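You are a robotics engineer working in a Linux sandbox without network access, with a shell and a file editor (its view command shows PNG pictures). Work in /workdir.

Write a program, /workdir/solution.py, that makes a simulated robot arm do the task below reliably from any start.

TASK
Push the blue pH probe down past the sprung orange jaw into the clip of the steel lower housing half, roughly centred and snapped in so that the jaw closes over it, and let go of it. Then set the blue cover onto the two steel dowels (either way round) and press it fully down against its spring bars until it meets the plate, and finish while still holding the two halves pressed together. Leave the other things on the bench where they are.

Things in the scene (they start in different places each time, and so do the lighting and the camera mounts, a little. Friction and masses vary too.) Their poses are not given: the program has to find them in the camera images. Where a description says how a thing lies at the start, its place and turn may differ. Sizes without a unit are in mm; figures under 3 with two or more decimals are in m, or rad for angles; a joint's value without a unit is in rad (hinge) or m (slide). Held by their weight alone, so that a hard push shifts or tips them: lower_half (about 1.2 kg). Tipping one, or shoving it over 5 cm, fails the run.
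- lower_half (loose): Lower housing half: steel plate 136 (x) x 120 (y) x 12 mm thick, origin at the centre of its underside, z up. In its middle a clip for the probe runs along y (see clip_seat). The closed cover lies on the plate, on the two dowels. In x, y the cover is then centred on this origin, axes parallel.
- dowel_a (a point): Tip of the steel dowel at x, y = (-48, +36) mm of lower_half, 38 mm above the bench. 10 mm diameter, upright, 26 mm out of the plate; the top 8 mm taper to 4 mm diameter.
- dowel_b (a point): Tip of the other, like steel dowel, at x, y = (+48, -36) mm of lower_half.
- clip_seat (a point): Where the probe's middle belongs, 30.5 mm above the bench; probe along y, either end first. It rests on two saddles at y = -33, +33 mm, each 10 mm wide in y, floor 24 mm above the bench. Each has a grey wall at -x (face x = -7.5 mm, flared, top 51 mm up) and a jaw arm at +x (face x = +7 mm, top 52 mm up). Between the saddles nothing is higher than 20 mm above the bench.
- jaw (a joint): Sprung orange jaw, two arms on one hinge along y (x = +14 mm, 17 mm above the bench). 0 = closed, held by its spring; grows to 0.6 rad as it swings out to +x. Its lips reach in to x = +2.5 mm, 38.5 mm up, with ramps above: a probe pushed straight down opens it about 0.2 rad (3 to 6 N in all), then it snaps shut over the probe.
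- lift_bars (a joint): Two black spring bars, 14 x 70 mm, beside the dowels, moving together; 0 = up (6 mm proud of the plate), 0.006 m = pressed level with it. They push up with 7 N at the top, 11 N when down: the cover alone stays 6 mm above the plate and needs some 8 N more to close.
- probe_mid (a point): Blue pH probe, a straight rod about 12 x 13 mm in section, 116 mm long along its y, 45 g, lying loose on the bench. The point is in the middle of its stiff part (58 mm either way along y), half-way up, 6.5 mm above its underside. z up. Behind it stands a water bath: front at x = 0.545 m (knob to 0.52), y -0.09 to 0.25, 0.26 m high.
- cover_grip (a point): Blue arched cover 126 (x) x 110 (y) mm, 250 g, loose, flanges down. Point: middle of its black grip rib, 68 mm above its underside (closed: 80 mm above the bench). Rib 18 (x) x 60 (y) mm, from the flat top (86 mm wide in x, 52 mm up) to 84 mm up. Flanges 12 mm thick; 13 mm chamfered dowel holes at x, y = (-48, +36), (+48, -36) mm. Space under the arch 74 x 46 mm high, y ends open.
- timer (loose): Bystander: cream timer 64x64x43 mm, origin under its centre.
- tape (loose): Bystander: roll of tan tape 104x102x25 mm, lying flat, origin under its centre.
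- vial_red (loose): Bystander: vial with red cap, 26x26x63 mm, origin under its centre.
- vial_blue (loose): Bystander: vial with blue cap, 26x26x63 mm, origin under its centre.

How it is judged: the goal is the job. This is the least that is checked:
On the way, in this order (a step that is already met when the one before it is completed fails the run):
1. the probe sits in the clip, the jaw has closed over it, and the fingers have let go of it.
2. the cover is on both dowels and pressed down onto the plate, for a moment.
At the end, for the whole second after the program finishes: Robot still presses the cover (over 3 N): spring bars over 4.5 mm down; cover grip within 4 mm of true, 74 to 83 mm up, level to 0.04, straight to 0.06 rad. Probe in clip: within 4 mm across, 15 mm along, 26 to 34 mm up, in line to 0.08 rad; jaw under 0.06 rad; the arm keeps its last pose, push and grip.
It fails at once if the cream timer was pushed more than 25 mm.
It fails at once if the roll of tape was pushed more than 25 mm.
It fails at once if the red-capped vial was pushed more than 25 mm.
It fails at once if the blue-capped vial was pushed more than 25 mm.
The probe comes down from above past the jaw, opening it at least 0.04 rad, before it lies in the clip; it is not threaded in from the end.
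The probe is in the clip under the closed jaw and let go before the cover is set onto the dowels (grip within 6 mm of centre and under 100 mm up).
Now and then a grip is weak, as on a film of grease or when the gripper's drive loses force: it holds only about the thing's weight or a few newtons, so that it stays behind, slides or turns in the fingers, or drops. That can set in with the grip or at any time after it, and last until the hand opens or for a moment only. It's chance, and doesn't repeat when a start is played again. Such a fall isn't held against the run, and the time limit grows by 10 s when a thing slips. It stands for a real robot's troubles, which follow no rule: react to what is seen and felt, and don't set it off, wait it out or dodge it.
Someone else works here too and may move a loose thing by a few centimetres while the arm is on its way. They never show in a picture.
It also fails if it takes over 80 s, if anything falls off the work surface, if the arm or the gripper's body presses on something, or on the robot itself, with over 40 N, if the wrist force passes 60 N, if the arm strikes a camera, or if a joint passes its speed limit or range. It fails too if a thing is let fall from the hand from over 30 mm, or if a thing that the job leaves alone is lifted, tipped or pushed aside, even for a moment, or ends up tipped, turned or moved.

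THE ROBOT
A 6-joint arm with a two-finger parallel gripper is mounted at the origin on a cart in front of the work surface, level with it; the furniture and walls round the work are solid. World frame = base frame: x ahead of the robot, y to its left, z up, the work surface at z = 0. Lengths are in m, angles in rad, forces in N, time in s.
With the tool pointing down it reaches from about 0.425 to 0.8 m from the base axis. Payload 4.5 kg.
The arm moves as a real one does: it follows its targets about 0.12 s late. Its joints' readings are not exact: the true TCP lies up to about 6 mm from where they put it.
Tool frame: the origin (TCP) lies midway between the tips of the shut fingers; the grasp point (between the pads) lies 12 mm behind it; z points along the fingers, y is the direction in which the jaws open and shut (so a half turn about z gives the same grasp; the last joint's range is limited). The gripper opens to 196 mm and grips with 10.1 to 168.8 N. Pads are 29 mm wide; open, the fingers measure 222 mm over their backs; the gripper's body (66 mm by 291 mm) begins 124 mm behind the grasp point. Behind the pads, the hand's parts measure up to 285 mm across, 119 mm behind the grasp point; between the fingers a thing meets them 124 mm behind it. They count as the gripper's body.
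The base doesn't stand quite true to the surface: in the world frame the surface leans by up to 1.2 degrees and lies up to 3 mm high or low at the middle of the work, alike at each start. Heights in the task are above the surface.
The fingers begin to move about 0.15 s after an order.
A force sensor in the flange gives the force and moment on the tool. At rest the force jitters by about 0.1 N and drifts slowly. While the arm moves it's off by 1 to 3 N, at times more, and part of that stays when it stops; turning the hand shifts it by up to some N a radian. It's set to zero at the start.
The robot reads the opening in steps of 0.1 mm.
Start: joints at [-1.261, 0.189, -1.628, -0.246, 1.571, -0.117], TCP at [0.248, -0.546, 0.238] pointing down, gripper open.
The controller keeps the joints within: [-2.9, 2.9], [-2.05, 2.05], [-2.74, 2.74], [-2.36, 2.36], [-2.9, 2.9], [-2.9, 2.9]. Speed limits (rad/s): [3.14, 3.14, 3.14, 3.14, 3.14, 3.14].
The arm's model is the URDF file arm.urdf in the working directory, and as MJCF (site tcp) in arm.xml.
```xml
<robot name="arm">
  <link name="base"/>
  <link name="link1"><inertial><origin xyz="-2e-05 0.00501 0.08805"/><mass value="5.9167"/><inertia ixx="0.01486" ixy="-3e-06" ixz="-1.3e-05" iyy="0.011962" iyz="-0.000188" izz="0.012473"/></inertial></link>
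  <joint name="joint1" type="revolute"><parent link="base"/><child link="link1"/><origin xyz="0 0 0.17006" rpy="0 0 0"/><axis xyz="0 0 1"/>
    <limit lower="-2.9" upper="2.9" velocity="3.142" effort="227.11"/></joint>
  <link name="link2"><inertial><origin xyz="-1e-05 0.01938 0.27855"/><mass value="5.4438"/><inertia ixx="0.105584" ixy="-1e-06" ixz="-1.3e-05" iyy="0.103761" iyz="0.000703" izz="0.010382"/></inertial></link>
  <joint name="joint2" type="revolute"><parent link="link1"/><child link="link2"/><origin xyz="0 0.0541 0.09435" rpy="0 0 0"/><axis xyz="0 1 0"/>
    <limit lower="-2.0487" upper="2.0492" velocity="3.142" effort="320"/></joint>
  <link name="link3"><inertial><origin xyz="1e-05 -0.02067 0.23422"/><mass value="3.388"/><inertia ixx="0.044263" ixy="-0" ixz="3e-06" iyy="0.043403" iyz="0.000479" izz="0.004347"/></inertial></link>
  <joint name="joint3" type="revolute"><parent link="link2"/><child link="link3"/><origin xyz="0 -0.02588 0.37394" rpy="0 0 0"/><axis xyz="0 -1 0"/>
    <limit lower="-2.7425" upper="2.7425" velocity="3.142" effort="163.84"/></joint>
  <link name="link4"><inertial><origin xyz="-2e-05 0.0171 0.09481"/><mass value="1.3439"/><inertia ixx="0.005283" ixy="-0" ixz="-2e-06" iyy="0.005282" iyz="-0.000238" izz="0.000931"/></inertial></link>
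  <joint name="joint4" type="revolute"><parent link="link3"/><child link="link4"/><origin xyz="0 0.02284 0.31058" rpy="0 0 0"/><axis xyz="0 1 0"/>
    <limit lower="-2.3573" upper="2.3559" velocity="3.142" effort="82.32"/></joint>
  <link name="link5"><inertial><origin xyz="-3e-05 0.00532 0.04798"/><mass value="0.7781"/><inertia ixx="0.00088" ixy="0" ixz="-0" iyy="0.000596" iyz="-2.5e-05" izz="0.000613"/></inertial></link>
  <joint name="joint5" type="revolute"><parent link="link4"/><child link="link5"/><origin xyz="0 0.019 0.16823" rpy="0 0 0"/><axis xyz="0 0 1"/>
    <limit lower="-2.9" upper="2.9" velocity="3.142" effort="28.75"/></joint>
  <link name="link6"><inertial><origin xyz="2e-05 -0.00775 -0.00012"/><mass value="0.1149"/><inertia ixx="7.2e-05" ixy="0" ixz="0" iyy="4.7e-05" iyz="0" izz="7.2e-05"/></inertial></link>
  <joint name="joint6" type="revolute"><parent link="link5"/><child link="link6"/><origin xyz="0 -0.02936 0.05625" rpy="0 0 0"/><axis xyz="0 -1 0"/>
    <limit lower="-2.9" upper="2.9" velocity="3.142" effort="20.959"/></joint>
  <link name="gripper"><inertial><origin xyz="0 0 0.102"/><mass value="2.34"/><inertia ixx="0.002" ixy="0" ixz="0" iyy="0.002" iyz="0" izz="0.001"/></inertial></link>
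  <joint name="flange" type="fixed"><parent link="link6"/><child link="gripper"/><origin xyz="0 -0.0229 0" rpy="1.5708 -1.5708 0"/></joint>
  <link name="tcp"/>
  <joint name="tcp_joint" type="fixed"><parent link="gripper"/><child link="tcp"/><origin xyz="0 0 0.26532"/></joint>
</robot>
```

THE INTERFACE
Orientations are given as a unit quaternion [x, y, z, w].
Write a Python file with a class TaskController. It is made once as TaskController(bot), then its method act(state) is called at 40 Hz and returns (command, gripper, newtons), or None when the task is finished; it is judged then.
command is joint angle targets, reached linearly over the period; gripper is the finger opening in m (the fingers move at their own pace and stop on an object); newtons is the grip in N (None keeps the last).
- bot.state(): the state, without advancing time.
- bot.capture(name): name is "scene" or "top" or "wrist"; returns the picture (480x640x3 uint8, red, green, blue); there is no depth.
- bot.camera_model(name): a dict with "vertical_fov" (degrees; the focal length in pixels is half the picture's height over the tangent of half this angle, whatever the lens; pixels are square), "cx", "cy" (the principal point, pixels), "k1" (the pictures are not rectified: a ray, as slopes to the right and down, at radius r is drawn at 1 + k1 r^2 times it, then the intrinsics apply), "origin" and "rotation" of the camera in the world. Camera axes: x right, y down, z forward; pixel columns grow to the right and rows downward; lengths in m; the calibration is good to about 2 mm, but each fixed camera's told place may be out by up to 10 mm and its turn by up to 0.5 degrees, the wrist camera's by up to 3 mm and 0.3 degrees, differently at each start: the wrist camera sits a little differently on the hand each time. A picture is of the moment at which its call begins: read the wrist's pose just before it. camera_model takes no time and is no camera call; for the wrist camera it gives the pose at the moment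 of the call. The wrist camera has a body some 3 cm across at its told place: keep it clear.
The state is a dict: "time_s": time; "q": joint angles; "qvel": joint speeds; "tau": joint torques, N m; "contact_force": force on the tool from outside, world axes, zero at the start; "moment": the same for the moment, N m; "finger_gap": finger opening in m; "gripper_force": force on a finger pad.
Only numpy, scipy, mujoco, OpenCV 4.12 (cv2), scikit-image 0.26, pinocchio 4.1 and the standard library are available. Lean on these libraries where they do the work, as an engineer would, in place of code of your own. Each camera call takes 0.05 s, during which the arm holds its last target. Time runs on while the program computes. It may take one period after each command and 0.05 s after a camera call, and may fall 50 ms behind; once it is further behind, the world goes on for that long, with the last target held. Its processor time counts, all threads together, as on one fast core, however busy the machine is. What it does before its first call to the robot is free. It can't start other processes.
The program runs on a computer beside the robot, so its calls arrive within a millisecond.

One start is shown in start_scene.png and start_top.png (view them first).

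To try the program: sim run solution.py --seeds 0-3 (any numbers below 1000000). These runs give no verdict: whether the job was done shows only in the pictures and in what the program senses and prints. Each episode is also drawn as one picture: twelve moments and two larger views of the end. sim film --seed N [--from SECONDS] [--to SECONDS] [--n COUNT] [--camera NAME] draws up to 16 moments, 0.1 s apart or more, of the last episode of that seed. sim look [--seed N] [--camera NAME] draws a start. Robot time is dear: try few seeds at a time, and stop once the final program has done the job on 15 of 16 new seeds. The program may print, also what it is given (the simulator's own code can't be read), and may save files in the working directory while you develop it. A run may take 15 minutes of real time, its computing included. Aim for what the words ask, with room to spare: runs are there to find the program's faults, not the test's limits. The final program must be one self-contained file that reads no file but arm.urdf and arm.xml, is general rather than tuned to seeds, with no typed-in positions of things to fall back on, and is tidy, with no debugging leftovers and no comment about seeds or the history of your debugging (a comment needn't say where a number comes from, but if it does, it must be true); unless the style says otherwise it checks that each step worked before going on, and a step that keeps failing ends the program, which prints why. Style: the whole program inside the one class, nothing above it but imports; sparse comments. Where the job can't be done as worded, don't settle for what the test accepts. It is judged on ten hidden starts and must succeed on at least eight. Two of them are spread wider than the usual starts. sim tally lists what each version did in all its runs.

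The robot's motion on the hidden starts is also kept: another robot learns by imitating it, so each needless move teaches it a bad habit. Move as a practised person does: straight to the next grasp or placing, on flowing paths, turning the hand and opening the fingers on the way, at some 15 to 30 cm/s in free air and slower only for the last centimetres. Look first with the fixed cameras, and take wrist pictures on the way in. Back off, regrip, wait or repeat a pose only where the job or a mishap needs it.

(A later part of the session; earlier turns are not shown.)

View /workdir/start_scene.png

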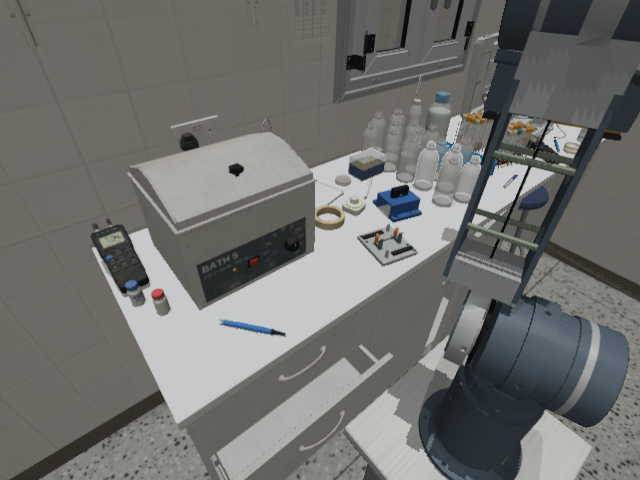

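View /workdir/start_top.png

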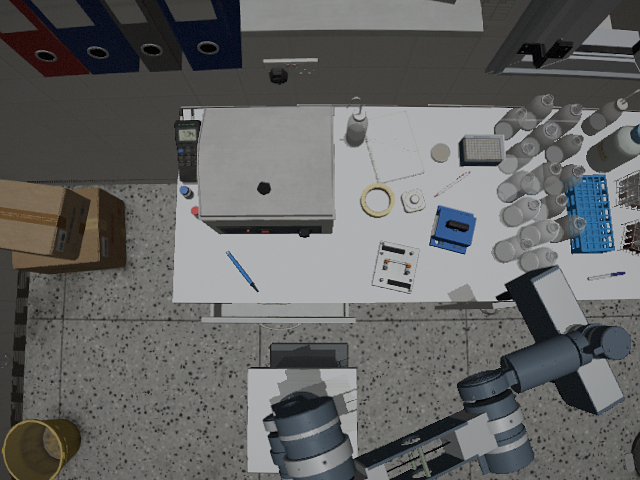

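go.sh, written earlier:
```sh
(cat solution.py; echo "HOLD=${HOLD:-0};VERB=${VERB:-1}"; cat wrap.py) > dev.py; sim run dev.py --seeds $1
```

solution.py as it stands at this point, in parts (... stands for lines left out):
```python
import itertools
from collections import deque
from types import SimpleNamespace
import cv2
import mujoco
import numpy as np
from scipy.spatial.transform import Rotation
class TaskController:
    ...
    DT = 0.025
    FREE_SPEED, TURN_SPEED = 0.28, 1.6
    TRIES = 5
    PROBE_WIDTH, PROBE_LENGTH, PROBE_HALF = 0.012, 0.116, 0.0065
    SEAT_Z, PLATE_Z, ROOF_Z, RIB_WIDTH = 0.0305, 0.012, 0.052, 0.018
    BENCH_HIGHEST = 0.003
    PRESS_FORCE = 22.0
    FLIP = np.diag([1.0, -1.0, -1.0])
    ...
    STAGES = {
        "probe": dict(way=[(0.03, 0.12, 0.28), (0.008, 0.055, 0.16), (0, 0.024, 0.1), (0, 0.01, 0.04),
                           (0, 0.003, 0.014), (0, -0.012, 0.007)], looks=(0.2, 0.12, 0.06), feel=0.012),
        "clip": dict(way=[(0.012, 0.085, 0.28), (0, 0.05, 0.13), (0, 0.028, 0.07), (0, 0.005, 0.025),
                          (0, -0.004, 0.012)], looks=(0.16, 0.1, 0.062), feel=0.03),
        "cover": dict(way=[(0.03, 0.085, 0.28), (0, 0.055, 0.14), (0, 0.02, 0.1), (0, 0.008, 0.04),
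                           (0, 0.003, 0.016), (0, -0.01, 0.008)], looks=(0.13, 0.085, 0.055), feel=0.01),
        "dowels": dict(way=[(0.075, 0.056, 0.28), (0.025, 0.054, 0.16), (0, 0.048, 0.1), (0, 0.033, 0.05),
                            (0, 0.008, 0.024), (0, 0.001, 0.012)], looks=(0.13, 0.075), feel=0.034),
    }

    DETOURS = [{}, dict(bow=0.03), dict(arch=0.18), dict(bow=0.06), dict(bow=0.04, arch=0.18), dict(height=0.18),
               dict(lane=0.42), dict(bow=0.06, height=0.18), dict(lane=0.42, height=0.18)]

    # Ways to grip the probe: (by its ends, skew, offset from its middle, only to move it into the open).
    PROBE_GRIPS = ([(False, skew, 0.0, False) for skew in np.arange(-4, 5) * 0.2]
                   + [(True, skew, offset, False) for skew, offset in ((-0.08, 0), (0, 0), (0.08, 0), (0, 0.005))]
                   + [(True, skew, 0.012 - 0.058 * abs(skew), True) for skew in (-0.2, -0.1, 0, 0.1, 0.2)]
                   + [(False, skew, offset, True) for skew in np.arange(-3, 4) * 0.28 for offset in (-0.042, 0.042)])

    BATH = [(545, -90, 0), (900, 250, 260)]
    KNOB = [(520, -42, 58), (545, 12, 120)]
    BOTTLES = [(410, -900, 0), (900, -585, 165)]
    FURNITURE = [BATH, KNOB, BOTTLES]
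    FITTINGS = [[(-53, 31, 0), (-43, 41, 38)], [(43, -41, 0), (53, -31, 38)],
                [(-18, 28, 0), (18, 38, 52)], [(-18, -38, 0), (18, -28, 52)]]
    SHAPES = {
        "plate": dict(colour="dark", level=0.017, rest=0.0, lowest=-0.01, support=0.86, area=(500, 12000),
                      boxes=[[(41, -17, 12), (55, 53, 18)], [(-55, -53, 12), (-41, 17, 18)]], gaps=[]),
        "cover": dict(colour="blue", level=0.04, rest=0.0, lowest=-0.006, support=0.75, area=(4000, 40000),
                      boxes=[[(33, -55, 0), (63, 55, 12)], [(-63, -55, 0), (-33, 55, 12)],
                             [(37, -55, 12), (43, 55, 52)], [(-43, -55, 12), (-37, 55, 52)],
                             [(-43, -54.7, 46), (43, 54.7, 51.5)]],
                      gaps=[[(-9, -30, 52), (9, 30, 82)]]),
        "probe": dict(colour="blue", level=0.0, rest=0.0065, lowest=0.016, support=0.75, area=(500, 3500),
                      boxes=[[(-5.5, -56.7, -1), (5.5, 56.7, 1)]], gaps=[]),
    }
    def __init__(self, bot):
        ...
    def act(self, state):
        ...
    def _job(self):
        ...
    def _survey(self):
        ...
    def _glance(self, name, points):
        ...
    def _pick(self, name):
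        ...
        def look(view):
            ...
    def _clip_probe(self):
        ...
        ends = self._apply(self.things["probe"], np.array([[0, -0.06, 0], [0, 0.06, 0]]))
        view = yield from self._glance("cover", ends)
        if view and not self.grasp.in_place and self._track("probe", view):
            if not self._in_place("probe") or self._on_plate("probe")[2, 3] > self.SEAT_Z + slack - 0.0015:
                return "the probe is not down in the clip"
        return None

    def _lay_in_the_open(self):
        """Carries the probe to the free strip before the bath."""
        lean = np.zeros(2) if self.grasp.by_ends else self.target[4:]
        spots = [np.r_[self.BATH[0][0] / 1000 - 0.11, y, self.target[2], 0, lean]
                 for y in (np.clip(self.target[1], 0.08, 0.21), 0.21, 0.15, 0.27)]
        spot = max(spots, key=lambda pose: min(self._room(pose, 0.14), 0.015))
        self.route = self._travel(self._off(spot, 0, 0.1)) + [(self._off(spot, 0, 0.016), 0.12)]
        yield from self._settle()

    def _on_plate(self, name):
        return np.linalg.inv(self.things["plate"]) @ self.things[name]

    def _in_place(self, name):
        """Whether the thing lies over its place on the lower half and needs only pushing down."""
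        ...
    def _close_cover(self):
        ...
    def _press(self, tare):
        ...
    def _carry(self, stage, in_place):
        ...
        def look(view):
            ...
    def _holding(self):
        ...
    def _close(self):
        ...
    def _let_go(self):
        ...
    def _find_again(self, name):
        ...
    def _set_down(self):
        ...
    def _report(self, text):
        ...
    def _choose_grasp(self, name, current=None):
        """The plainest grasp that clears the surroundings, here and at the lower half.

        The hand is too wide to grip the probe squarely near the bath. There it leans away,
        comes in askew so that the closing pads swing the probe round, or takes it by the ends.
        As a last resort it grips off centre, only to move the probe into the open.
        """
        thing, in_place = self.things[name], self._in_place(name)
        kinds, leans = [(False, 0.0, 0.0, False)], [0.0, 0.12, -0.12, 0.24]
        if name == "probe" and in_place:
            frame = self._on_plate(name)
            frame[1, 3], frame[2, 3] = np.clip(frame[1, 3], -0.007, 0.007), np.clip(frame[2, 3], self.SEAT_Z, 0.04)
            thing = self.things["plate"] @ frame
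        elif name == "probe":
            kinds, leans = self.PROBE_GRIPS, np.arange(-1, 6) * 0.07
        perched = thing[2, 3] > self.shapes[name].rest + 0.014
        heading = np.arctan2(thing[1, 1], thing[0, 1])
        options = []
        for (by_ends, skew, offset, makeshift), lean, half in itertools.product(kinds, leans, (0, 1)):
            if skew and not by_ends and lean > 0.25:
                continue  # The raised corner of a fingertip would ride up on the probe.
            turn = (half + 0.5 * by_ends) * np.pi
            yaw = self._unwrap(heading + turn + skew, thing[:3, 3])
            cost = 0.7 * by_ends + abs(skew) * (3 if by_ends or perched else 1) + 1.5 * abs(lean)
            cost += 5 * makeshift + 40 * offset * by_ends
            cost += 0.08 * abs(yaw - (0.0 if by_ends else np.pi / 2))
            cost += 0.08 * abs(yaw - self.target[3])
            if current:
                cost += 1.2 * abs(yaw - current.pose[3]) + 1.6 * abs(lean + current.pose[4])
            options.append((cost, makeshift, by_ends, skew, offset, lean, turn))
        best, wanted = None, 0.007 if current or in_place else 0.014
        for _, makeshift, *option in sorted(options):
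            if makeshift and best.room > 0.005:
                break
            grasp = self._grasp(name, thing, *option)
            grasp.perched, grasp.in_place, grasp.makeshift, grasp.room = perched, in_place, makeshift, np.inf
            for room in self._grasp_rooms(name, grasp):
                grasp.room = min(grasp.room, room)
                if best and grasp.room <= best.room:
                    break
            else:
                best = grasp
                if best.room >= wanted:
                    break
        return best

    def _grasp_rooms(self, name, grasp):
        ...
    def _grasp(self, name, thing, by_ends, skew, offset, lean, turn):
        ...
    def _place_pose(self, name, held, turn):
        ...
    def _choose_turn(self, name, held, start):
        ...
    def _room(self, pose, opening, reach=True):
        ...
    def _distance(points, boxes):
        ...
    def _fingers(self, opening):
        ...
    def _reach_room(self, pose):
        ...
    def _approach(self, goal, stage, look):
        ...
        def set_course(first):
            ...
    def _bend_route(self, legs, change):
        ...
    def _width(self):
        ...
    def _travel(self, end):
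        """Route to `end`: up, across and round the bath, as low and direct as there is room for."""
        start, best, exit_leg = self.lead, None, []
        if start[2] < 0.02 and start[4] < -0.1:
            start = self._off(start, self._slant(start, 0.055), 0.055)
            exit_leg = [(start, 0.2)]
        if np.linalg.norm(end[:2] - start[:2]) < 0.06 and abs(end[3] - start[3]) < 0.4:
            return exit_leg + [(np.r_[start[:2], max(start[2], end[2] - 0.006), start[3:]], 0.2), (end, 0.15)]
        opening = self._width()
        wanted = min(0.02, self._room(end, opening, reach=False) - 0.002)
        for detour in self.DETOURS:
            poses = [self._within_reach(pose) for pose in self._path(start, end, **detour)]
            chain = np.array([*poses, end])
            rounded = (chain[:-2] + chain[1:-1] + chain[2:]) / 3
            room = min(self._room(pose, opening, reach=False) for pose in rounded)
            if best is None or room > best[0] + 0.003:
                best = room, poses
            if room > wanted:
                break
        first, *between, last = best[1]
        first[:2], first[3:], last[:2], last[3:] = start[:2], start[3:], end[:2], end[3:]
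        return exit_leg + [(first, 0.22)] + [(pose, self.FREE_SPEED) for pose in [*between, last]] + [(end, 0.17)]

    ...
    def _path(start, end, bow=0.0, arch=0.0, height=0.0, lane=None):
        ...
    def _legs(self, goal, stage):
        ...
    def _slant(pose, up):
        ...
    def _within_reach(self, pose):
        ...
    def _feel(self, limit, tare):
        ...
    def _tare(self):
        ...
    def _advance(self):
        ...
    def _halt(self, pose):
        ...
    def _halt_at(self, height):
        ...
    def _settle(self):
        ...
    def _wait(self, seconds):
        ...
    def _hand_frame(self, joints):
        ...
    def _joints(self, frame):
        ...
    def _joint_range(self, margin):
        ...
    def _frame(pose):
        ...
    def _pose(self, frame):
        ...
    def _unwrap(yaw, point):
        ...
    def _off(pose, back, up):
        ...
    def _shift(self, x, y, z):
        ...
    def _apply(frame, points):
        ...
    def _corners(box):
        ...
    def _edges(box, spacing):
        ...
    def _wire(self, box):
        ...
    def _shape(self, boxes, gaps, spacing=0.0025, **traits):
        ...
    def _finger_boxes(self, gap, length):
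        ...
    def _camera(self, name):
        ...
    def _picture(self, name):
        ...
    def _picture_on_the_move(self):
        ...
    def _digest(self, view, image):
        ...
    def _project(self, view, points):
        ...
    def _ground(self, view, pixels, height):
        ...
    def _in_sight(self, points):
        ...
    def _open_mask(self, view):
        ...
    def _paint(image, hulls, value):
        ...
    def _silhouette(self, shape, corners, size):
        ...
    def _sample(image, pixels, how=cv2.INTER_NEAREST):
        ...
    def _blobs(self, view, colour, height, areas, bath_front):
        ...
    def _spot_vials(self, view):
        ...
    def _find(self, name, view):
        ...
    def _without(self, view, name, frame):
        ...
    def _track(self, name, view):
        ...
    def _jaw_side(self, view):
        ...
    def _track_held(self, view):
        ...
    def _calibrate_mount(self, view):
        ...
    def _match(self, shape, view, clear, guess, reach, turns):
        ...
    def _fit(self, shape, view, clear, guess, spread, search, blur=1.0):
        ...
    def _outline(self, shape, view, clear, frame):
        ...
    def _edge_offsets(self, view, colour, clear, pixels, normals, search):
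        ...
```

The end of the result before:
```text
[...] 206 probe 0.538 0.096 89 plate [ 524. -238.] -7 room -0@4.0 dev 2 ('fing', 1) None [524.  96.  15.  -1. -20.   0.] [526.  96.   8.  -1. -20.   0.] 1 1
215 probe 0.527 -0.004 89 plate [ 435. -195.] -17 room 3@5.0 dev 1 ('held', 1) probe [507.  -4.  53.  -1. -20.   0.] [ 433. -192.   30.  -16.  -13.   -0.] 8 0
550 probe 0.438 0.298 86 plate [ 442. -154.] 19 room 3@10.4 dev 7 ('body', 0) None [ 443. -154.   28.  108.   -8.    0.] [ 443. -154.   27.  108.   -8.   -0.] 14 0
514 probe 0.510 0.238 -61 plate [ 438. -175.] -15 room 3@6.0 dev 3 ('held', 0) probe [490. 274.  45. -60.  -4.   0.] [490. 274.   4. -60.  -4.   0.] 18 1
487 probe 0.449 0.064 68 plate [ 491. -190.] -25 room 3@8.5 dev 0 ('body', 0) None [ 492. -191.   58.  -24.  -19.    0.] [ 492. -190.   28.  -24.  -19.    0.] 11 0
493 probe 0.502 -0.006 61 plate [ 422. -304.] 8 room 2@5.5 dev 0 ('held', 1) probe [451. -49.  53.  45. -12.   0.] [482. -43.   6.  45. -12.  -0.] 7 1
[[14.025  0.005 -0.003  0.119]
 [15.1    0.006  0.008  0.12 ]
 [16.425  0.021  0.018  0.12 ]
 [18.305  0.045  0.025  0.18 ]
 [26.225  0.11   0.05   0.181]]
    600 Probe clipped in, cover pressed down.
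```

```bash
cd /workdir && sh go.sh 207 | cut -c1-170; python plot.py 18 3 9
```

```text
seed 207: ran (32.88 s, 0.51 s of it while the program computed)
  peaks (forces smoothed over 0.04 s; joint_speed as a share of its limit): {'wrist_N': 20.55, 'joint_speed': 0.79}; upsets: ['probe was moved 16 mm at 2.4 s']
  printed:
    7.7 s: the probe was hemmed in and had to be moved into the open first
    21.9 s: a slip while carrying the cover
    Probe clipped in, cover pressed down.
    saved r18
    0.00 mount (0.78, 87, 0.2) [  -3.    -0.2   -0.3 -359.8   -0.     0. ] {}
    0.00 find plate True [ 446.5 -268.6    3.     6.     0.     0. ]
    0.00 find cover True [ 461.5 -482.3    3.   120.     0.     0. ]
    0.00 find probe True [502.9  73.8   9.5 174.    0.    0. ]
    0.00 grasp probe ends [502.9  73.8   7.   -6.  -16.   -0. ] skew 0.0 mk False off 1 room 19 open 142 draw 0 cpu 0.043
    1.46 track plate True 0.65 (1.0, 115, 1.0) [ 452.4 -266.8   -1.5    1.9    0.    -0. ] hand [ 308.  -377.8  208.8  -49.5]
    1.46 grasp probe ends [502.9  73.8   7.   -6.  -16.   -0. ] skew 0.0 mk False off 1 room 19 open 142 draw 0 cpu 0.046
    2.78 track probe True 0.85 None [527.1  74.6   9.5 174.7  -0.   -0. ] hand [430.8 -32.8 148.1 -16.5]
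    2.78 grasp probe ends [515.2  75.8   7.   -5.3 -16.    0. ] skew 0.0 mk True off 12 room 8 open 142 draw 0 cpu 0.047
    3.28 track probe True 0.84 (0.95, 93, 0.1) [525.9  74.    9.5 174.8  -0.   -0. ] hand [480.4  73.8 117.9  -5.9]
    3.28 grasp probe ends [514.   75.1   7.   -5.2 -16.    0. ] skew 0.0 mk True off 12 room 9 open 142 draw 0 cpu 0.040
    3.71 track probe True 0.85 (0.94, 92, 0.1) [526.   73.9   9.5 174.7  -0.   -0. ] hand [500.1  77.1  59.5  -5.2]
    3.71 grasp probe ends [514.   75.    7.   -5.3 -16.    0. ] skew 0.0 mk True off 12 room 9 open 142 draw 0 cpu 0.048
    5.41 feel True dz -0.7 z 6.3 [-4.1  0.8  4.9]
    5.88 closed 0.11403400000000001 35.00324694452502
    9.23 feel True dz 5.9 z 12.9 [-2.1  1.9  5.6]
    11.08 track plate False 0.05 None [ 452.4 -266.8   -1.5    1.9    0.    -0. ] hand [396.   79.6 170.4  -0. ]
    11.08 track probe True 0.83 (0.93, 91, 0.1) [446.4  78.4   9.5  -0.2   0.    0. ] hand [396.   79.6 170.4  -0. ]
    11.08 find probe True [446.4  78.4   9.5  -0.2   0.    0. ]
    11.08 grasp probe ends [446.4  78.4   4.   -0.2  -4.    0. ] skew 0.0 mk False off 0 room 28 open 142 draw 0 cpu 0.020
    11.22 track probe True 0.71 (0.96, 94, 0.1) [446.3  78.2   9.5  -0.1   0.    0. ] hand [394.8  79.8 170.2  -0. ]
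    11.22 grasp probe ends [446.3  78.2   4.   -0.1  -4.    0. ] skew 0.0 mk False off 0 room 28 open 142 draw 0 cpu 0.004
    11.79 track probe True 0.77 (0.94, 92, 0.1) [446.2  78.5   9.5   0.    0.    0. ] hand [418.9  79.4 115.7  -0.1]
    11.79 grasp probe ends [446.2  78.5   4.    0.   -4.    0. ] skew 0.0 mk False off 0 room 28 open 142 draw 0 cpu 0.004
    12.19 track probe True 0.82 (0.91, 89, 0.1) [446.1  78.9   9.5  -0.2   0.    0. ] hand [438.2  79.4  57.1  -0. ]
    12.19 grasp probe ends [446.1  78.9   4.   -0.2  -4.    0. ] skew 0.0 mk False off 0 room 28 open 142 draw 0 cpu 0.004
    13.72 feel True dz 0.3 z 4.3 [-3.4  0.9  5.5]
    14.19 closed 0.115508 34.99926567077637
    15.72 held (0.91, 41, 0.3) [ 1.2 -0.   4.7 -0.3  4.  -0. ] jaw 0
    15.72 track plate True 0.37 (1.0, 68, 1.3) [ 448.7 -267.1   -2.4    2.4    0.    -0. ] hand [ 442.8 -140.1  105.9    1.1]
    16.02 held (0.91, 41, 0.3) [ 1.3 -0.   4.7 -0.3  4.  -0. ] jaw 1.0
    16.02 track plate True 0.38 (1.0, 68, 1.5) [ 449.6 -266.1   -2.7    2.1    0.    -0. ] hand [ 440.5 -223.   108.5    1.8]
    16.42 held (0.89, 40, 0.3) [ 1.4 -0.   4.7 -0.6  4.  -0. ] jaw 1.0
    16.42 track plate True 0.41 (1.0, 68, 1.5) [ 450.2 -265.9   -2.6    2.5    0.     0. ] hand [ 445.8 -267.7   81.7    2.4]
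    17.79 feel True dz 3.9 z 27.0 [-3.   5.6 13. ]
    18.02 grasp cover side [ 461.5 -482.3   55.    30.     0.     0. ] skew 0.0 mk False off -0 room 21 open 44 draw 0 cpu 0.000
    18.64 track plate True 0.37 (1.0, 68, 1.5) [ 451.3 -265.5   -1.9    3.2    0.     0. ] hand [ 449.7 -269.9   88.8    3.6]
    18.64 track probe True 0.81 (0.83, 81, 1.8) [ 450.6 -266.7   29.5    3.4   -0.     0.1] hand [ 449.7 -269.9   88.8    3.6]
    18.64 grasp cover side [ 461.5 -482.3   55.    30.     0.     0. ] skew 0.0 mk False off -0 room 21 open 44 draw 0 cpu 0.000
    19.14 track cover True 0.43 (0.97, 107, 1.9) [ 460.5 -479.    -1.8  117.1    0.     0. ] hand [ 447.3 -384.   125.2   17.2]
    19.14 grasp cover side [ 460.5 -479.    50.2   27.1    0.    -0. ] skew 0.0 mk False off -0 room 16 open 44 draw 0 cpu 0.000
    19.57 track cover True 0.68 (0.97, 129, 1.9) [ 461.7 -478.7   -2.   117.     0.     0. ] hand [ 440.7 -481.8  130.2   26.9]
    19.57 grasp cover side [ 461.7 -478.7   50.    27.     0.    -0. ] skew 0.0 mk False off -0 room 16 open 44 draw 0 cpu 0.004
    19.89 track cover True 0.52 (1.0, 111, 1.5) [ 461.4 -478.8   -1.4  117.1   -0.     0. ] hand [ 459.3 -479.8  100.    27.1]
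    19.89 grasp cover side [ 461.4 -478.8   50.6   27.1    0.     0. ] skew 0.0 mk False off -0 room 17 open 44 draw 0 cpu 0.000
    21.07 feel True dz 1.0 z 51.5 [-2.6  5.   5.7]
    21.47 closed 0.017822 59.915536557009546
    23.47 track plate True 0.59 (1.0, 104, 0.8) [ 453.4 -264.9    0.2    3.1    0.     0. ] hand [ 427.8 -491.5  210.    30.9]
    23.47 track cover True 0.81 (0.94, 177, 0.1) [ 461.6 -477.7    3.   117.9   -0.     0. ] hand [ 427.8 -491.5  210.    30.9]
    23.47 find cover True [ 461.6 -477.7    3.   117.9   -0.     0. ]
    23.47 grasp cover side [ 461.6 -477.7   55.    27.9    0.     0. ] skew 0.0 mk False off -0 room 21 open 44 draw 0 cpu 0.000
    24.16 track cover True 0.79 (0.99, 171, 4.6) [ 460.5 -478.    -4.   117.8   -1.3    1. ] hand [ 430.6 -492.2  173.3   29.3]
    24.16 grasp cover side [ 461.9 -478.7   48.    27.8    1.     1.3] skew 0.0 mk False off -0 room 10 open 44 draw 0 cpu 0.000
    24.51 track cover True 0.67 (1.0, 131, 3.1) [ 460.3 -478.1   -4.2  117.9   -1.3    1. ] hand [ 446.4 -485.8  124.2   27.9]
    24.51 grasp cover side [ 461.7 -478.7   47.8   27.9    1.     1.3] skew 0.0 mk False off -0 room 10 open 44 draw 0 cpu 0.000
    24.73 track cover True 0.54 (0.92, 114, 1.6) [ 460.5 -478.1   -2.2  118.    -1.3    1. ] hand [ 460.3 -479.8   98.5   27.9]
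    24.73 grasp cover side [ 461.8 -478.7   49.8   28.     1.     1.3] skew 0.0 mk False off -0 room 12 open 44 draw 0 cpu 0.000
    25.86 feel True dz 1.6 z 51.3 [-1.8  2.8  3.6]
    26.26 closed 0.017822 59.9217708298238
    27.36 held (0.98, 106, 1.3) [  0.1   0.2 -52.3  89.9  -0.   -0.4] jaw 1.0
    27.36 track plate True 0.63 (1.0, 104, 0.6) [ 451.6 -265.3    0.9    3.1    0.     0. ] hand [ 458.4 -377.7  117.8   75.4]
    27.73 held (0.94, 102, 1.2) [  0.4   0.1 -52.3  90.    0.   -0.6] jaw 1.0
    27.73 track plate True 0.29 (0.98, 51, 0.8) [ 450.5 -265.6    0.8    3.     0.     0. ] hand [ 455.1 -311.1  120.2   92.9]
    29.96 feel False dz 2.6 z 67.6 [-6.5  4.8  6.7]
    31.58 press True dz -0.3 [-6.5  4.6 20.9] tilt [-0.12, 1.26]
seed 207 drawn, picture: /workdir/pics/film_41_207.png
1 run
```

```bash
cd /workdir && cat >> wrap.py <<'EOF'
if INJ=='d':
    _D2=TaskController
    class TaskController(_D2):
        PROBE_GRIPS=[g for g in _D2.PROBE_GRIPS if not g[0] and (abs(g[1])>.8 and g[3] or g[1]==0 and not g[3])]
        def _lay_in_the_open(s):
            s.PROBE_GRIPS=_D2.PROBE_GRIPS
            yield from super()._lay_in_the_open()
EOF
INJ=d sh go.sh 24 | cut -c1-170 | head -48
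```

```text
seed 24: ran (29.13 s, 0.41 s of it while the program computed)
  peaks (forces smoothed over 0.04 s; joint_speed as a share of its limit): {'wrist_N': 19.94, 'joint_speed': 0.66}; upsets: ['probe was moved 35 mm at 2.5 s']
  printed:
    7.7 s: the probe was hemmed in and had to be moved into the open first
    Probe clipped in, cover pressed down.
    saved r19
    0.00 mount (0.83, 94, 0.2) [-2.8 -0.6  0.6 -0.  -0.   0. ] {}
    0.00 find plate True [ 435.  -272.7    3.     0.     0.     0. ]
    0.00 find cover True [ 434.7 -474.7    3.    96.     0.     0. ]
    0.00 find probe True [488.9 100.4   9.5  36.    0.    0. ]
    0.00 grasp probe side [464.2 134.4   4.   -5.9  -4.    0. ] skew 0.8 mk True off 42 room 10 open 76 draw 25 cpu 0.012
    1.26 track plate True 0.67 (1.0, 133, 0.9) [ 442.9 -290.1   -1.4   -0.7    0.     0. ] hand [ 282.7 -420.3  217.9  -54.6]
    1.26 grasp probe side [464.2 134.4   4.   -5.9  -4.    0. ] skew 0.8 mk True off 42 room 10 open 76 draw 25 cpu 0.012
    2.91 track probe True 0.78 None [464.6  70.2   9.5  33.1   0.    0. ] hand [402.7  20.  144.4 -16.1]
    2.91 grasp probe side [441.7 105.4   4.   -8.8  -4.   -0. ] skew 0.8 mk True off 42 room 33 open 76 draw 1 cpu 0.008
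    3.36 track probe True 0.86 (0.98, 96, 0.1) [464.1  69.6   9.5  33.2   0.    0. ] hand [419.6 107.9 117.3  -8.8]
    3.36 grasp probe side [441.2 104.7   4.   -8.7  -4.   -0. ] skew 0.8 mk True off 42 room 34 open 76 draw 1 cpu 0.008
    3.78 track probe True 0.85 (0.95, 93, 0.1) [464.1  69.8   9.5  33.2   0.    0. ] hand [433.8 106.9  58.6  -8.7]
    3.78 grasp probe side [441.  104.9   4.   -8.6  -4.   -0. ] skew 0.8 mk True off 42 room 34 open 76 draw 1 cpu 0.008
    5.33 feel True dz 0.2 z 4.2 [-3.9 -3.6  7.8]
    5.98 closed 0.013534000000000001 14.350544224289479
    9.61 feel True dz 2.2 z 6.2 [-6.2 -2.3 14.2]
    11.48 track plate False 0.01 None [ 442.9 -290.1   -1.4   -0.7    0.     0. ] hand [395.7 104.4 169.6  -0. ]
    11.48 track probe True 0.78 (0.96, 94, 0.1) [487.9 104.9   9.5  90.1  -0.    0. ] hand [395.7 104.4 169.6  -0. ]
    11.48 find probe True [487.9 104.9   9.5  90.1  -0.    0. ]
    11.48 grasp probe side [487.9 104.9   6.    0.1 -12.    0. ] skew 0.0 mk False off 1 room 19 open 38 draw 7 cpu 0.004
    11.61 track probe True 0.79 (0.95, 93, 0.1) [488.1 104.9   9.5  90.1  -0.    0. ] hand [394.6 104.6 169.8  -0. ]
    11.61 grasp probe side [488.1 104.9   6.    0.1 -12.    0. ] skew 0.0 mk False off 1 room 19 open 38 draw 7 cpu 0.004
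    12.26 track probe True 0.68 (1.0, 79, 0.1) [487.2 105.8   9.5  90.   -0.    0. ] hand [459.2 105.9 115.9   0.1]
    12.26 grasp probe side [487.2 105.8   6.    0.  -12.    0. ] skew 0.0 mk False off 1 room 20 open 38 draw 6 cpu 0.004
    12.63 track probe True 0.49 (0.97, 60, 0.1) [487.8 105.8   9.5  90.1  -0.    0. ] hand [476.4 106.4  61.4   0.1]
    12.63 grasp probe side [487.8 105.8   6.    0.1 -12.    0. ] skew 0.0 mk False off 1 room 20 open 38 draw 7 cpu 0.004
    14.31 feel True dz -0.4 z 5.6 [-2.8 -2.4  6. ]
    14.76 closed 0.012060000000000001 34.99514400959015
    16.53 held (0.97, 38, 0.3) [ 2.8  0.3  2.3 90.  -0.  12. ] jaw 0
    16.53 track plate False 0.13 None [ 442.9 -290.1   -1.4   -0.7    0.     0. ] hand [ 422.8 -165.5  107.9   59.5]
    16.83 held (0.97, 37, 0.3) [ 2.7  0.4  2.3 89.9  0.  12. ] jaw 0
    16.83 track plate False 0.17 (1.0, 33, 1.3) [ 442.9 -290.1   -1.4   -0.7    0.     0. ] hand [ 427.8 -248.5  110.6   77.6]
    17.26 held (0.97, 37, 0.3) [ 2.6  0.4  2.3 89.9  0.  12. ] jaw 0
    17.26 track plate True 0.42 (1.0, 82, 0.6) [ 439.2 -288.5    0.1   -0.7    0.    -0. ] hand [ 442.7 -293.4   85.2   89.1]
    18.96 feel True dz 1.0 z 28.8 [ 1.1  0.4 12. ]
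    19.18 grasp cover side [ 434.7 -474.7   55.     6.     0.     0. ] skew 0.0 mk False off -0 room 21 open 44 draw 0 cpu 0.000
    20.16 track plate True 0.65 (1.0, 115, 0.5) [ 440.5 -288.1   -0.1   -0.4    0.    -0. ] hand [ 429.7 -348.8  118.9   63.4]
    20.16 track probe True 0.79 (0.88, 86, 2.0) [ 441.5 -287.8   29.5 -180.8    0.2    0. ] hand [ 429.7 -348.8  118.9   63.4]
    20.16 grasp cover side [ 434.7 -474.7   55.     6.     0.     0. ] skew 0.0 mk False off -0 room 21 open 44 draw 0 cpu 0.000
    20.26 track cover False 0.08 None [ 434.7 -474.7    3.    96.     0.     0. ] hand [ 425.4 -368.9  122.2   54.4]
    20.81 track cover True 0.64 (0.37, 50, 0.1) [ 438.  -491.2   -1.8   97.2   -0.     0. ] hand [ 411.9 -470.4  135.2    9.4]
    20.81 grasp cover side [ 438.  -491.2   50.2    7.2    0.     0. ] skew 0.0 mk False off -0 room 16 open 44 draw 0 cpu 0.000
```

```bash
cd /workdir && cat > e9.py <<'EOF'
exec(open('ed.py').read())
R('''        lean = np.zeros(2) if self.grasp.by_ends else self.target[4:]
        spots = [np.r_[self.BATH[0][0] / 1000 - 0.11, y, self.target[2], 0, lean]
''','''        berth, lean = (0.11, np.zeros(2)) if self.grasp.by_ends else (0.13, self.target[4:])
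        spots = [np.r_[self.BATH[0][0] / 1000 - berth, y, self.target[2], 0, lean]
''')
R("As a last resort it grips off centre, only to move the probe into the open.","As a last resort it takes a makeshift grip, only to move the probe into the open.")
R("# Ways to grip the probe: (by its ends, skew, offset from its middle, only to move it into the open).","# Ways to grip the probe: (by its ends, skew, offset from its middle, makeshift).")
R('''        opening = self._width()
        wanted = min(0.02''','''        opening = self._width()
        wanted = min(0.02''')
W()
EOF
python e9.py; sed -i 's/dev>.013/dev>.011/' mc.py; OMP_NUM_THREADS=1 python mc.py 300 hard 2>&1 >d/mc.out| awk '!/fing., 1|held., 1/' | cut -c1-230; sort d/mc.out | uniq -c; awk 'length>120{print FNR": "length}' solution.py; diff d/solution_final.py solution.py | grep '^>' | cut -c3-
```

```text
42 probe 0.540 0.264 36 plate [ 454. -196.] 5 room 2@14.0 dev 1 ('held', 2) cover [ 488. -499.   63.  -45.   -0.    0.] [ 454. -196.   65.   94.    0.    0.] 18 0
70 probe 0.502 0.217 56 plate [ 550. -245.] -19 room -0@8.7 dev 0 ('body', 0) probe [ 546. -244.   87.  -19.  -12.    0.] [ 550. -246.   28.  -19.  -12.    0.] 8 0
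13 probe 0.535 0.274 56 plate [ 496. -349.] 16 room 4@6.6 dev 1 ('held', 0) probe [536. 282. 121. -89.  -8.   0.] [ 494. -344.   27.  105.   -8.    0.] 8 0
74 probe 0.537 0.296 78 plate [ 532. -223.] 13 room 3@6.6 dev 0 ('held', 0) probe [538. 304. 121. -91.  -8.   0.] [ 515. -227.   27.  103.   -8.   -0.] 8 0
106 probe 0.517 0.126 69 plate [ 437. -285.] 20 room 2@4.8 dev 5 ('fing', 0) None [516. 126.   9.  -9. -20.   0.] [517. 126.   8.  -9. -20.  -0.] 1 1
152 probe 0.517 -0.002 -70 plate [ 423. -263.] -13 room 3@4.3 dev 3 ('fing', 0) None [516.  -2.   9.   9. -20.   0.] [516.  -2.   8.   9. -20.   0.] 2 1
198 probe 0.510 0.268 -74 plate [ 531. -228.] -18 room 3@5.9 dev 3 ('held', 0) probe [503. 270.  23. -51. -12.   0.] [ 526. -237.   28.   72.  -12.    0.] 11 0
168 probe 0.531 0.257 -83 plate [ 417. -159.] -16 room 2@6.0 dev 4 ('held', 0) probe [526. 302.  23. -83. -12.   0.] [526. 298.   6. -83. -12.   0.] 13 1
201 probe 0.503 0.132 -70 plate [ 532. -215.] -19 room 12@4.6 dev 0 ('fing', 0) None [491. 128.   9.  20. -20.   0.] [492. 128.   8.  20. -20.   0.] 11 5
285 probe 0.522 0.267 -82 plate [ 439. -181.] -22 room 0@6.3 dev 10 ('held', 0) probe [521. 270.  23. -70. -12.   0.] [ 428. -183.   28.   67.  -12.   -0.] 10 0
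250 probe 0.548 0.294 33 plate [ 532. -197.] -25 room 1@7.2 dev 0 ('held', 0) probe [ 550.  306.  122. -101.  -12.    0.] [ 534. -201.   28.   65.  -12.    0.] 7 0
295 probe 0.537 0.293 64 plate [ 476. -220.] -10 room 4@6.9 dev 0 ('held', 0) probe [538. 293. 121.  87.   4.   0.] [ 476. -214.   26.   80.    4.    0.] 11 0
280 probe 0.499 0.271 28 plate [ 468. -235.] -9 room 4@14.6 dev 0 ('held', 2) cover [ 454. -498.   63.   47.   -0.    0.] [ 468. -235.   65.   80.    0.    0.] 18 0
263 probe 0.521 0.225 84 plate [ 531. -199.] -24 room -3@6.0 dev 0 ('held', 0) probe [526. 270.  23. -80. -12.   0.] [526. 267.   6. -80. -12.   0.] 7 1
[[14.425  0.005 -0.003  0.104]
 [15.27   0.009  0.004  0.12 ]
 [16.863  0.039  0.011  0.12 ]
 [24.782  0.078  0.019  0.18 ]
 [41.95   0.143  0.027  0.18 ]]
    297 Probe clipped in, cover pressed down.
      3 Stopped: the probe failed 5 times, last: the probe was hemmed in and had to be moved into the open first
    # Ways to grip the probe: (by its ends, skew, offset from its middle, makeshift).
    PROBE_GRIPS = ([(False, skew, 0.0, False) for skew in np.arange(-4, 5) * 0.2]
                   + [(True, skew, offset, False) for skew, offset in ((-0.08, 0), (0, 0), (0.08, 0), (0, 0.005))]
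                   + [(True, skew, 0.012 - 0.058 * abs(skew), True) for skew in (-0.2, -0.1, 0, 0.1, 0.2)]
                   + [(False, skew, offset, True) for skew in np.arange(-3, 4) * 0.28 for offset in (-0.042, 0.042)])

    KNOB = [(520, -42, 58), (545, 12, 120)]
        if grasp.makeshift and grasp.draw:
            self.grip = 15.0
        while self.route:
            yield
        if self.grasp.makeshift:
        """Carries the probe to the free strip before the bath."""
        berth, lean = (0.11, np.zeros(2)) if self.grasp.by_ends else (0.13, self.target[4:])
        spots = [np.r_[self.BATH[0][0] / 1000 - berth, y, self.target[2], 0, lean]
                 for y in (np.clip(self.target[1], 0.08, 0.21), 0.21, 0.15, 0.27)]
        spot = max(spots, key=lambda pose: min(self._room(pose, 0.14), 0.015))
        self.route = self._travel(self._off(spot, 0, 0.1)) + [(self._off(spot, 0, 0.016), 0.12)]
        As a last resort it takes a makeshift grip, only to move the probe into the open.
        kinds, leans = [(False, 0.0, 0.0, False)], [0.0, 0.12, -0.12, 0.24]
            kinds, leans = self.PROBE_GRIPS, np.arange(-1, 6) * 0.07
        for (by_ends, skew, offset, makeshift), lean, half in itertools.product(kinds, leans, (0, 1)):
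            if skew and not by_ends and lean > 0.25:
                continue  # The raised corner of a fingertip would ride up on the probe.
            cost = 0.7 * by_ends + abs(skew) * (3 if by_ends or perched else 1) + 1.5 * abs(lean)
            cost += 5 * makeshift + 40 * offset * by_ends
            options.append((cost, makeshift, by_ends, skew, offset, lean, turn))
        for _, makeshift, *option in sorted(options):
            if makeshift and best.room > 0.005:
            grasp = self._grasp(name, thing, *option)
            grasp.perched, grasp.in_place, grasp.makeshift, grasp.room = perched, in_place, makeshift, np.inf
        yield self._reach_room(self._off(grasp.pose, max(0.008, self._slant(grasp.pose, 0.05)), 0.05))
            yield self._reach_room(grasp.pose - [grasp.draw, 0, 0, 0, 0, 0]) + 0.004
            yield (0.07 if grasp.makeshift else 0.03) - grasp.draw
                yield np.linalg.norm(grasp.rod - vial, axis=1).min() - 0.025
        if not grasp.makeshift:
    def _grasp(self, name, thing, by_ends, skew, offset, lean, turn):
        spot = [offset * np.sin(turn), -offset * np.cos(turn), height + 0.0145 * abs(np.sin(lean))]
        local = self._frame([*spot, turn + np.pi / 2, -lean, 0])
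        grasp = SimpleNamespace(pose=pose, frame=np.linalg.inv(local), width=width, opening=width + 0.026,
                                by_ends=by_ends, skew=skew, draw=0.0)
        if name == "probe" and not by_ends:
            # The hand draws back as it closes, by as much as the gripped rod would reach into bath or knob.
            grasp.opening = (width + 0.029 * abs(np.sin(skew))) / np.cos(skew) + 0.026
            axis = np.outer(np.linspace(-0.064, 0.064, 17), [0, 1, 0])
            grasp.rod = self._apply(self._frame(pose) @ grasp.frame, axis)[:, :2]
            for (front, right, _), (_, left, _) in np.array([self.BATH, self.KNOB]) / 1000:
                x, y = grasp.rod.T
                grasp.draw = (x - front)[(y > right - 0.01) & (y < left + 0.01)].max(initial=grasp.draw)
        return grasp
                    if self._room(goal, self._width()) < -0.002:
                        raise RuntimeError(f"there is no room for the hand at the {stage}")
                        self._bend_route(self._legs(goal, stage), change)
    def _bend_route(self, legs, change):
        """Eases the route over to the last legs of a goal that has moved by `change`."""
        before = len(self.route) - len(legs)
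        if before < 0:
            self.route, self.lead = legs[-before:], self.lead + change
        else:
            shift = legs[0][0] - self.route[before][0]
            self.route = [(pose + shift * (i + 1) / before, speed)
                          for i, (pose, speed) in enumerate(self.route[:before])] + legs

    def _width(self):
        return self.grasp.width if self.held else self.opening

        start, best, exit_leg = self.lead, None, []
        if start[2] < 0.02 and start[4] < -0.1:
            start = self._off(start, self._slant(start, 0.055), 0.055)
            exit_leg = [(start, 0.2)]
            return exit_leg + [(np.r_[start[:2], max(start[2], end[2] - 0.006), start[3:]], 0.2), (end, 0.15)]
        opening = self._width()
            chain = np.array([*poses, end])
            rounded = (chain[:-2] + chain[1:-1] + chain[2:]) / 3
            room = min(self._room(pose, opening, reach=False) for pose in rounded)
        return exit_leg + [(first, 0.22)] + [(pose, self.FREE_SPEED) for pose in [*between, last]] + [(end, 0.17)]
        way, opening = self.STAGES[stage]["way"], self._width()
            legs = [(self._off(goal, max(share * back, self._slant(goal, up) * (stage == "probe")), up), speed)
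                    for back, up, speed in way]
    @staticmethod
    def _slant(pose, up):
        """How far back a leaning hand goes as it rises along its fingers, out from under the knob."""
        return max(0.0, up) * np.tan(max(0.0, -pose[4]))

    def _blobs(self, view, colour, height, areas, bath_front):
        in_bath = (x > bath_front) & (y > -0.09) & (y < 0.24)
        on_bench = (x > 0.32) & (x < 0.76) & (y > -0.62) & (y < 0.45) & (np.hypot(x, y) < 0.85) & ~in_bath
            for spot in self._blobs(view, colour, 0.058, (300, 1000), 0.535):
            for spot in self._blobs(view, shape.colour, height + shape.level, shape.area, 0.57):
```

```bash
cd /workdir && cat > e10.py <<'EOF'
exec(open('ed.py').read())
M('_lay_in_the_open','''
    def _lay_in_the_open(self):
        """Carries the probe to the free strip before the bath and turns it to suit a side grip."""
        turn = [-0.6, 0, 0] if self.grasp.by_ends else [0, *self.target[4:]]
        spots = [np.r_[self.BATH[0][0] / 1000 - 0.13, y, self.target[2], turn] for y in (0.15, 0.21, 0.27)]
        spot = max(spots, key=lambda pose: min(self._room(pose, 0.14), 0.02))
        self.route = self._travel(self._off(spot, 0, 0.1)) + [(self._off(spot, 0, 0.016), 0.12)]
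        yield from self._settle()
''')
W()
EOF
python e10.py; OMP_NUM_THREADS=1 python mc.py 400 hard 2>&1 >d/mc.out| awk '!/fing., 1|held., 1|held., 0/' | cut -c1-230; sort d/mc.out | uniq -c; OMP_NUM_THREADS=1 python mc.py 400 2>&1 >d/mc.out| awk '!/fing., 1|held., 1|held., 0/' | cut -c1-230; sort d/mc.out | uniq -c
```

```text
42 probe 0.540 0.264 36 plate [ 454. -196.] 5 room 2@14.0 dev 1 ('held', 2) cover [ 488. -499.   63.  -45.   -0.    0.] [ 454. -196.   65.   94.    0.    0.] 18 0
70 probe 0.502 0.217 56 plate [ 550. -245.] -19 room -0@8.7 dev 0 ('body', 0) probe [ 546. -244.   87.  -19.  -12.    0.] [ 550. -246.   28.  -19.  -12.    0.] 8 0
106 probe 0.517 0.126 69 plate [ 437. -285.] 20 room 2@4.8 dev 5 ('fing', 0) None [516. 126.   9.  -9. -20.   0.] [517. 126.   8.  -9. -20.  -0.] 1 1
152 probe 0.517 -0.002 -70 plate [ 423. -263.] -13 room 3@4.3 dev 0 ('fing', 0) None [516.  -2.   9.   9. -20.   0.] [516.  -2.   8.   9. -20.   0.] 2 1
280 probe 0.499 0.271 28 plate [ 468. -235.] -9 room 4@14.6 dev 0 ('held', 2) cover [ 454. -498.   63.   47.   -0.    0.] [ 468. -235.   65.   80.    0.    0.] 18 0
334 probe 0.485 0.205 -52 plate [ 521. -257.] -18 room 2@13.4 dev 1 ('held', 2) cover [ 578. -500.   63.  -47.   -0.    0.] [ 521. -257.   65.   72.    0.    0.] 18 0
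[[14.425  0.006 -0.005  0.119]
 [15.298  0.009  0.005  0.12 ]
 [16.9    0.037  0.011  0.12 ]
 [25.03   0.075  0.019  0.18 ]
 [27.425  0.138  0.027  0.18 ]]
    400 Probe clipped in, cover pressed down.
269 probe 0.437 0.136 -47 plate [ 427. -178.] -16 room 13@4.9 dev 11 ('body', 0) None [436. 137.   7. -35.  -8.   0.] [437. 136.   5. -35.  -8.  -0.] 13 0
[[14.025  0.004 -0.003  0.119]
 [15.075  0.006  0.008  0.12 ]
 [16.425  0.019  0.017  0.12 ]
 [18.278  0.041  0.025  0.18 ]
 [26.675  0.099  0.045  0.18 ]]
    400 Probe clipped in, cover pressed down.
```

```bash
cd /workdir && cp solution.py d/solution_final.py; sim run solution.py --seeds 300-303
```

```text
seed 300: ran (21.38 s, 0.31 s of it while the program computed)
  peaks (forces smoothed over 0.04 s; joint_speed as a share of its limit): {'wrist_N': 19.74, 'joint_speed': 0.5}; upsets: ['probe was moved 15 mm at 3.3 s']
  printed:
    Probe clipped in, cover pressed down.
seed 301: ran (18.02 s, 0.37 s of it while the program computed)
  peaks (forces smoothed over 0.04 s; joint_speed as a share of its limit): {'wrist_N': 13.2, 'joint_speed': 0.64}; upsets: ['probe was moved 23 mm at 3.3 s']
  printed:
    Stopped: there is no room for the hand at the dowels
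seed 302: ran (20.27 s, 0.29 s of it while the program computed)
  peaks (forces smoothed over 0.04 s; joint_speed as a share of its limit): {'wrist_N': 19.2, 'joint_speed': 0.53}; upsets: ['probe was moved 35 mm at 2.3 s']
  printed:
    Probe clipped in, cover pressed down.
seed 303: ran (18.72 s, 0.42 s of it while the program computed)
  peaks (forces smoothed over 0.04 s; joint_speed as a share of its limit): {'wrist_N': 20.38, 'joint_speed': 0.54}
  printed:
    Probe clipped in, cover pressed down.
seed 300 drawn, picture: /workdir/pics/film_46_300.png
seed 301 drawn, picture: /workdir/pics/film_46_301.png
seed 302 drawn, picture: /workdir/pics/film_46_302.png
seed 303 drawn, picture: /workdir/pics/film_46_303.png
4 run
```

View /workdir/pics/film_46_301.png

```bash
cd /workdir && sh go.sh 301 | cut -c1-170
```

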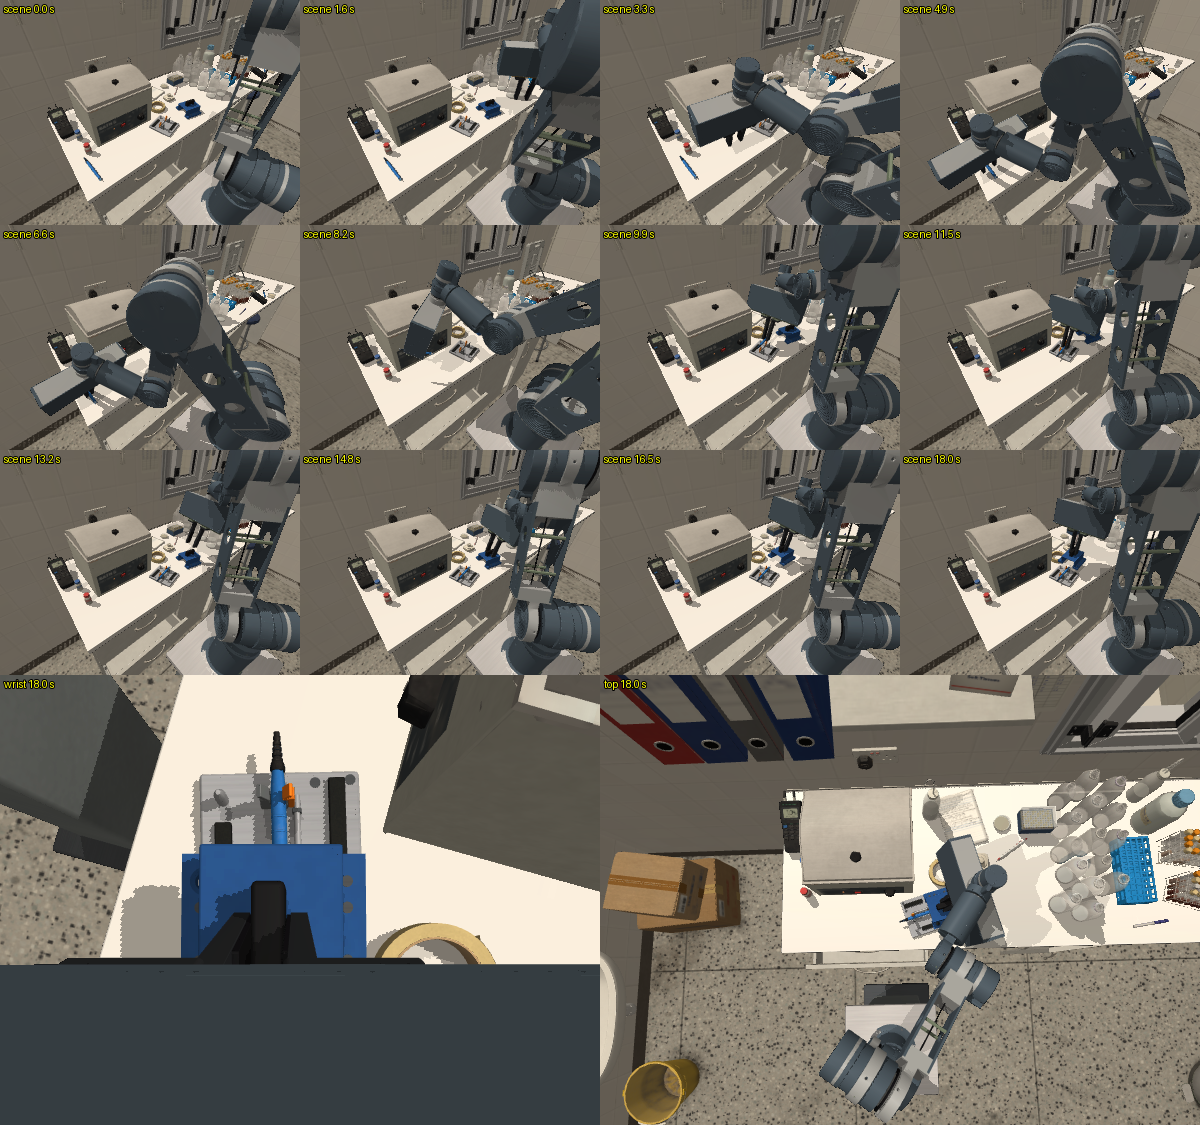

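```text
seed 301: ran (18.13 s, 0.46 s of it while the program computed)
  peaks (forces smoothed over 0.04 s; joint_speed as a share of its limit): {'wrist_N': 16.18, 'joint_speed': 0.64}; upsets: ['probe was moved 23 mm at 3.3 s']
  printed:
    Stopped: there is no room for the hand at the dowels
    saved r20
    0.00 mount (0.82, 84, 0.3) [ 0.6  0.9  1.   0.1 -0.   0. ] {}
    0.00 find plate True [ 460.6 -135.4    3.    18.     0.     0. ]
    0.00 find cover True [ 471.4 -357.     3.  -192.     0.     0. ]
    0.00 find probe True [444.5 305.5   9.5  96.    0.    0. ]
    0.00 grasp probe side [444.5 305.5   8.    6.  -20.1  -0. ] skew 0.0 mk False off 1 room 19 open 38 draw 0 cpu 0.020
    1.77 track plate True 0.57 (0.99, 100, 1.2) [ 465.1 -125.     0.9   16.1    0.     0. ] hand [ 295.2 -287.3  205.4  -43.6]
    1.77 grasp probe side [444.5 305.5   8.    6.  -20.1  -0. ] skew 0.0 mk False off 1 room 14 open 38 draw 0 cpu 0.072
    3.56 track probe True 0.79 None [472.8 325.8   9.5  94.1  -0.    0. ] hand [380.6 184.1 144.   -3.8]
    3.56 grasp probe side [472.8 325.8   8.    4.1 -20.1   0. ] skew 0.0 mk False off 1 room 14 open 38 draw 0 cpu 0.004
    4.18 track probe False 0.47 (0.65, 52, 0.1) [472.8 325.8   9.5  94.1  -0.    0. ] hand [432.3 320.1 114.8   4.1]
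    4.58 track probe False 0.41 (0.52, 34, 0.1) [472.8 325.8   9.5  94.1  -0.    0. ] hand [453.9 324.8  60.3   4.1]
    6.13 feel True dz 0.7 z 8.7 [ 0.6 -3.3  5.9]
    6.58 closed 0.012060000000000001 34.99566972255707
    9.18 held (0.49, 18, 0.3) [ 0.5 -0.   0.7 90.   0.  20.1] jaw 0
    9.18 track plate False 0.07 (0.9, 9, 1.5) [ 465.1 -125.     0.9   16.1    0.     0. ] hand [466.9 -82.5 180.7  94.2]
    9.71 held (0.61, 22, 0.3) [ 0.5 -0.   0.7 90.   0.  20.1] jaw 0
    9.71 track plate True 0.28 (0.88, 67, 0.9) [ 461.2 -124.5    1.3   16.2    0.     0. ] hand [ 468.3 -135.6  125.4  106. ]
    9.98 held (0.57, 21, 0.3) [ 0.5 -0.   0.7 90.   0.  20.1] jaw 1.0
    9.98 track plate True 0.28 (0.96, 69, 0.7) [ 461.2 -124.4    1.3   16.2    0.     0. ] hand [ 465.  -128.6   89.5  106.1]
    11.68 feel True dz 0.2 z 31.1 [-0.4  5.1 16.5]
    11.91 grasp cover side [ 471.4 -357.    58.4   78.   -13.8    0. ] skew 0.0 mk False off -13 room -1 open 44 draw 0 cpu 0.006
    12.93 track plate False 0.52 (0.85, 116, 0.6) [ 461.2 -124.4    1.3   16.2    0.     0. ] hand [ 463.5 -220.4  121.5   95.9]
    12.93 track probe True 0.79 (0.87, 85, 2.8) [ 462.4 -123.4   29.9 -163.5    0.    -0. ] hand [ 463.5 -220.4  121.5   95.9]
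    12.93 grasp cover side [ 471.4 -357.    58.4   78.   -13.8    0. ] skew 0.0 mk False off -13 room -1 open 44 draw 0 cpu 0.008
    13.06 track cover False 0.05 None [ 471.4 -357.     3.  -192.     0.     0. ] hand [ 464.  -254.7  126.3   92.2]
    13.33 track cover True 0.27 (0.9, 75, 3.8) [ 468.9 -345.6    1.1 -192.    -0.     0. ] hand [ 465.  -331.   136.6   84. ]
    13.33 grasp cover side [ 468.9 -345.6   56.5   78.   -13.8    0. ] skew 0.0 mk False off -13 room -1 open 44 draw 0 cpu 0.008
    13.86 track cover True 0.34 (0.91, 95, 2.6) [ 469.4 -345.4    0.5 -192.    -0.     0. ] hand [ 468.  -349.7  108.9   78. ]
    13.86 grasp cover side [ 469.4 -345.4   56.    78.   -13.8    0. ] skew 0.0 mk False off -13 room -1 open 44 draw 0 cpu 0.007
    15.26 feel True dz -0.6 z 55.4 [4.1 2.9 4.8]
    15.81 closed 0.017822 59.80416297912598
    16.78 held (0.9, 97, 1.6) [-12.7   1.3 -54.7  90.   -0.   13.9] jaw 1.0
    16.78 track plate True 0.44 (0.9, 99, 0.6) [ 462.5 -123.3    1.    16.     0.     0. ] hand [ 479.8 -232.1  121.9   99.3]
seed 301 drawn, picture: /workdir/pics/film_47_301.png
1 run
```

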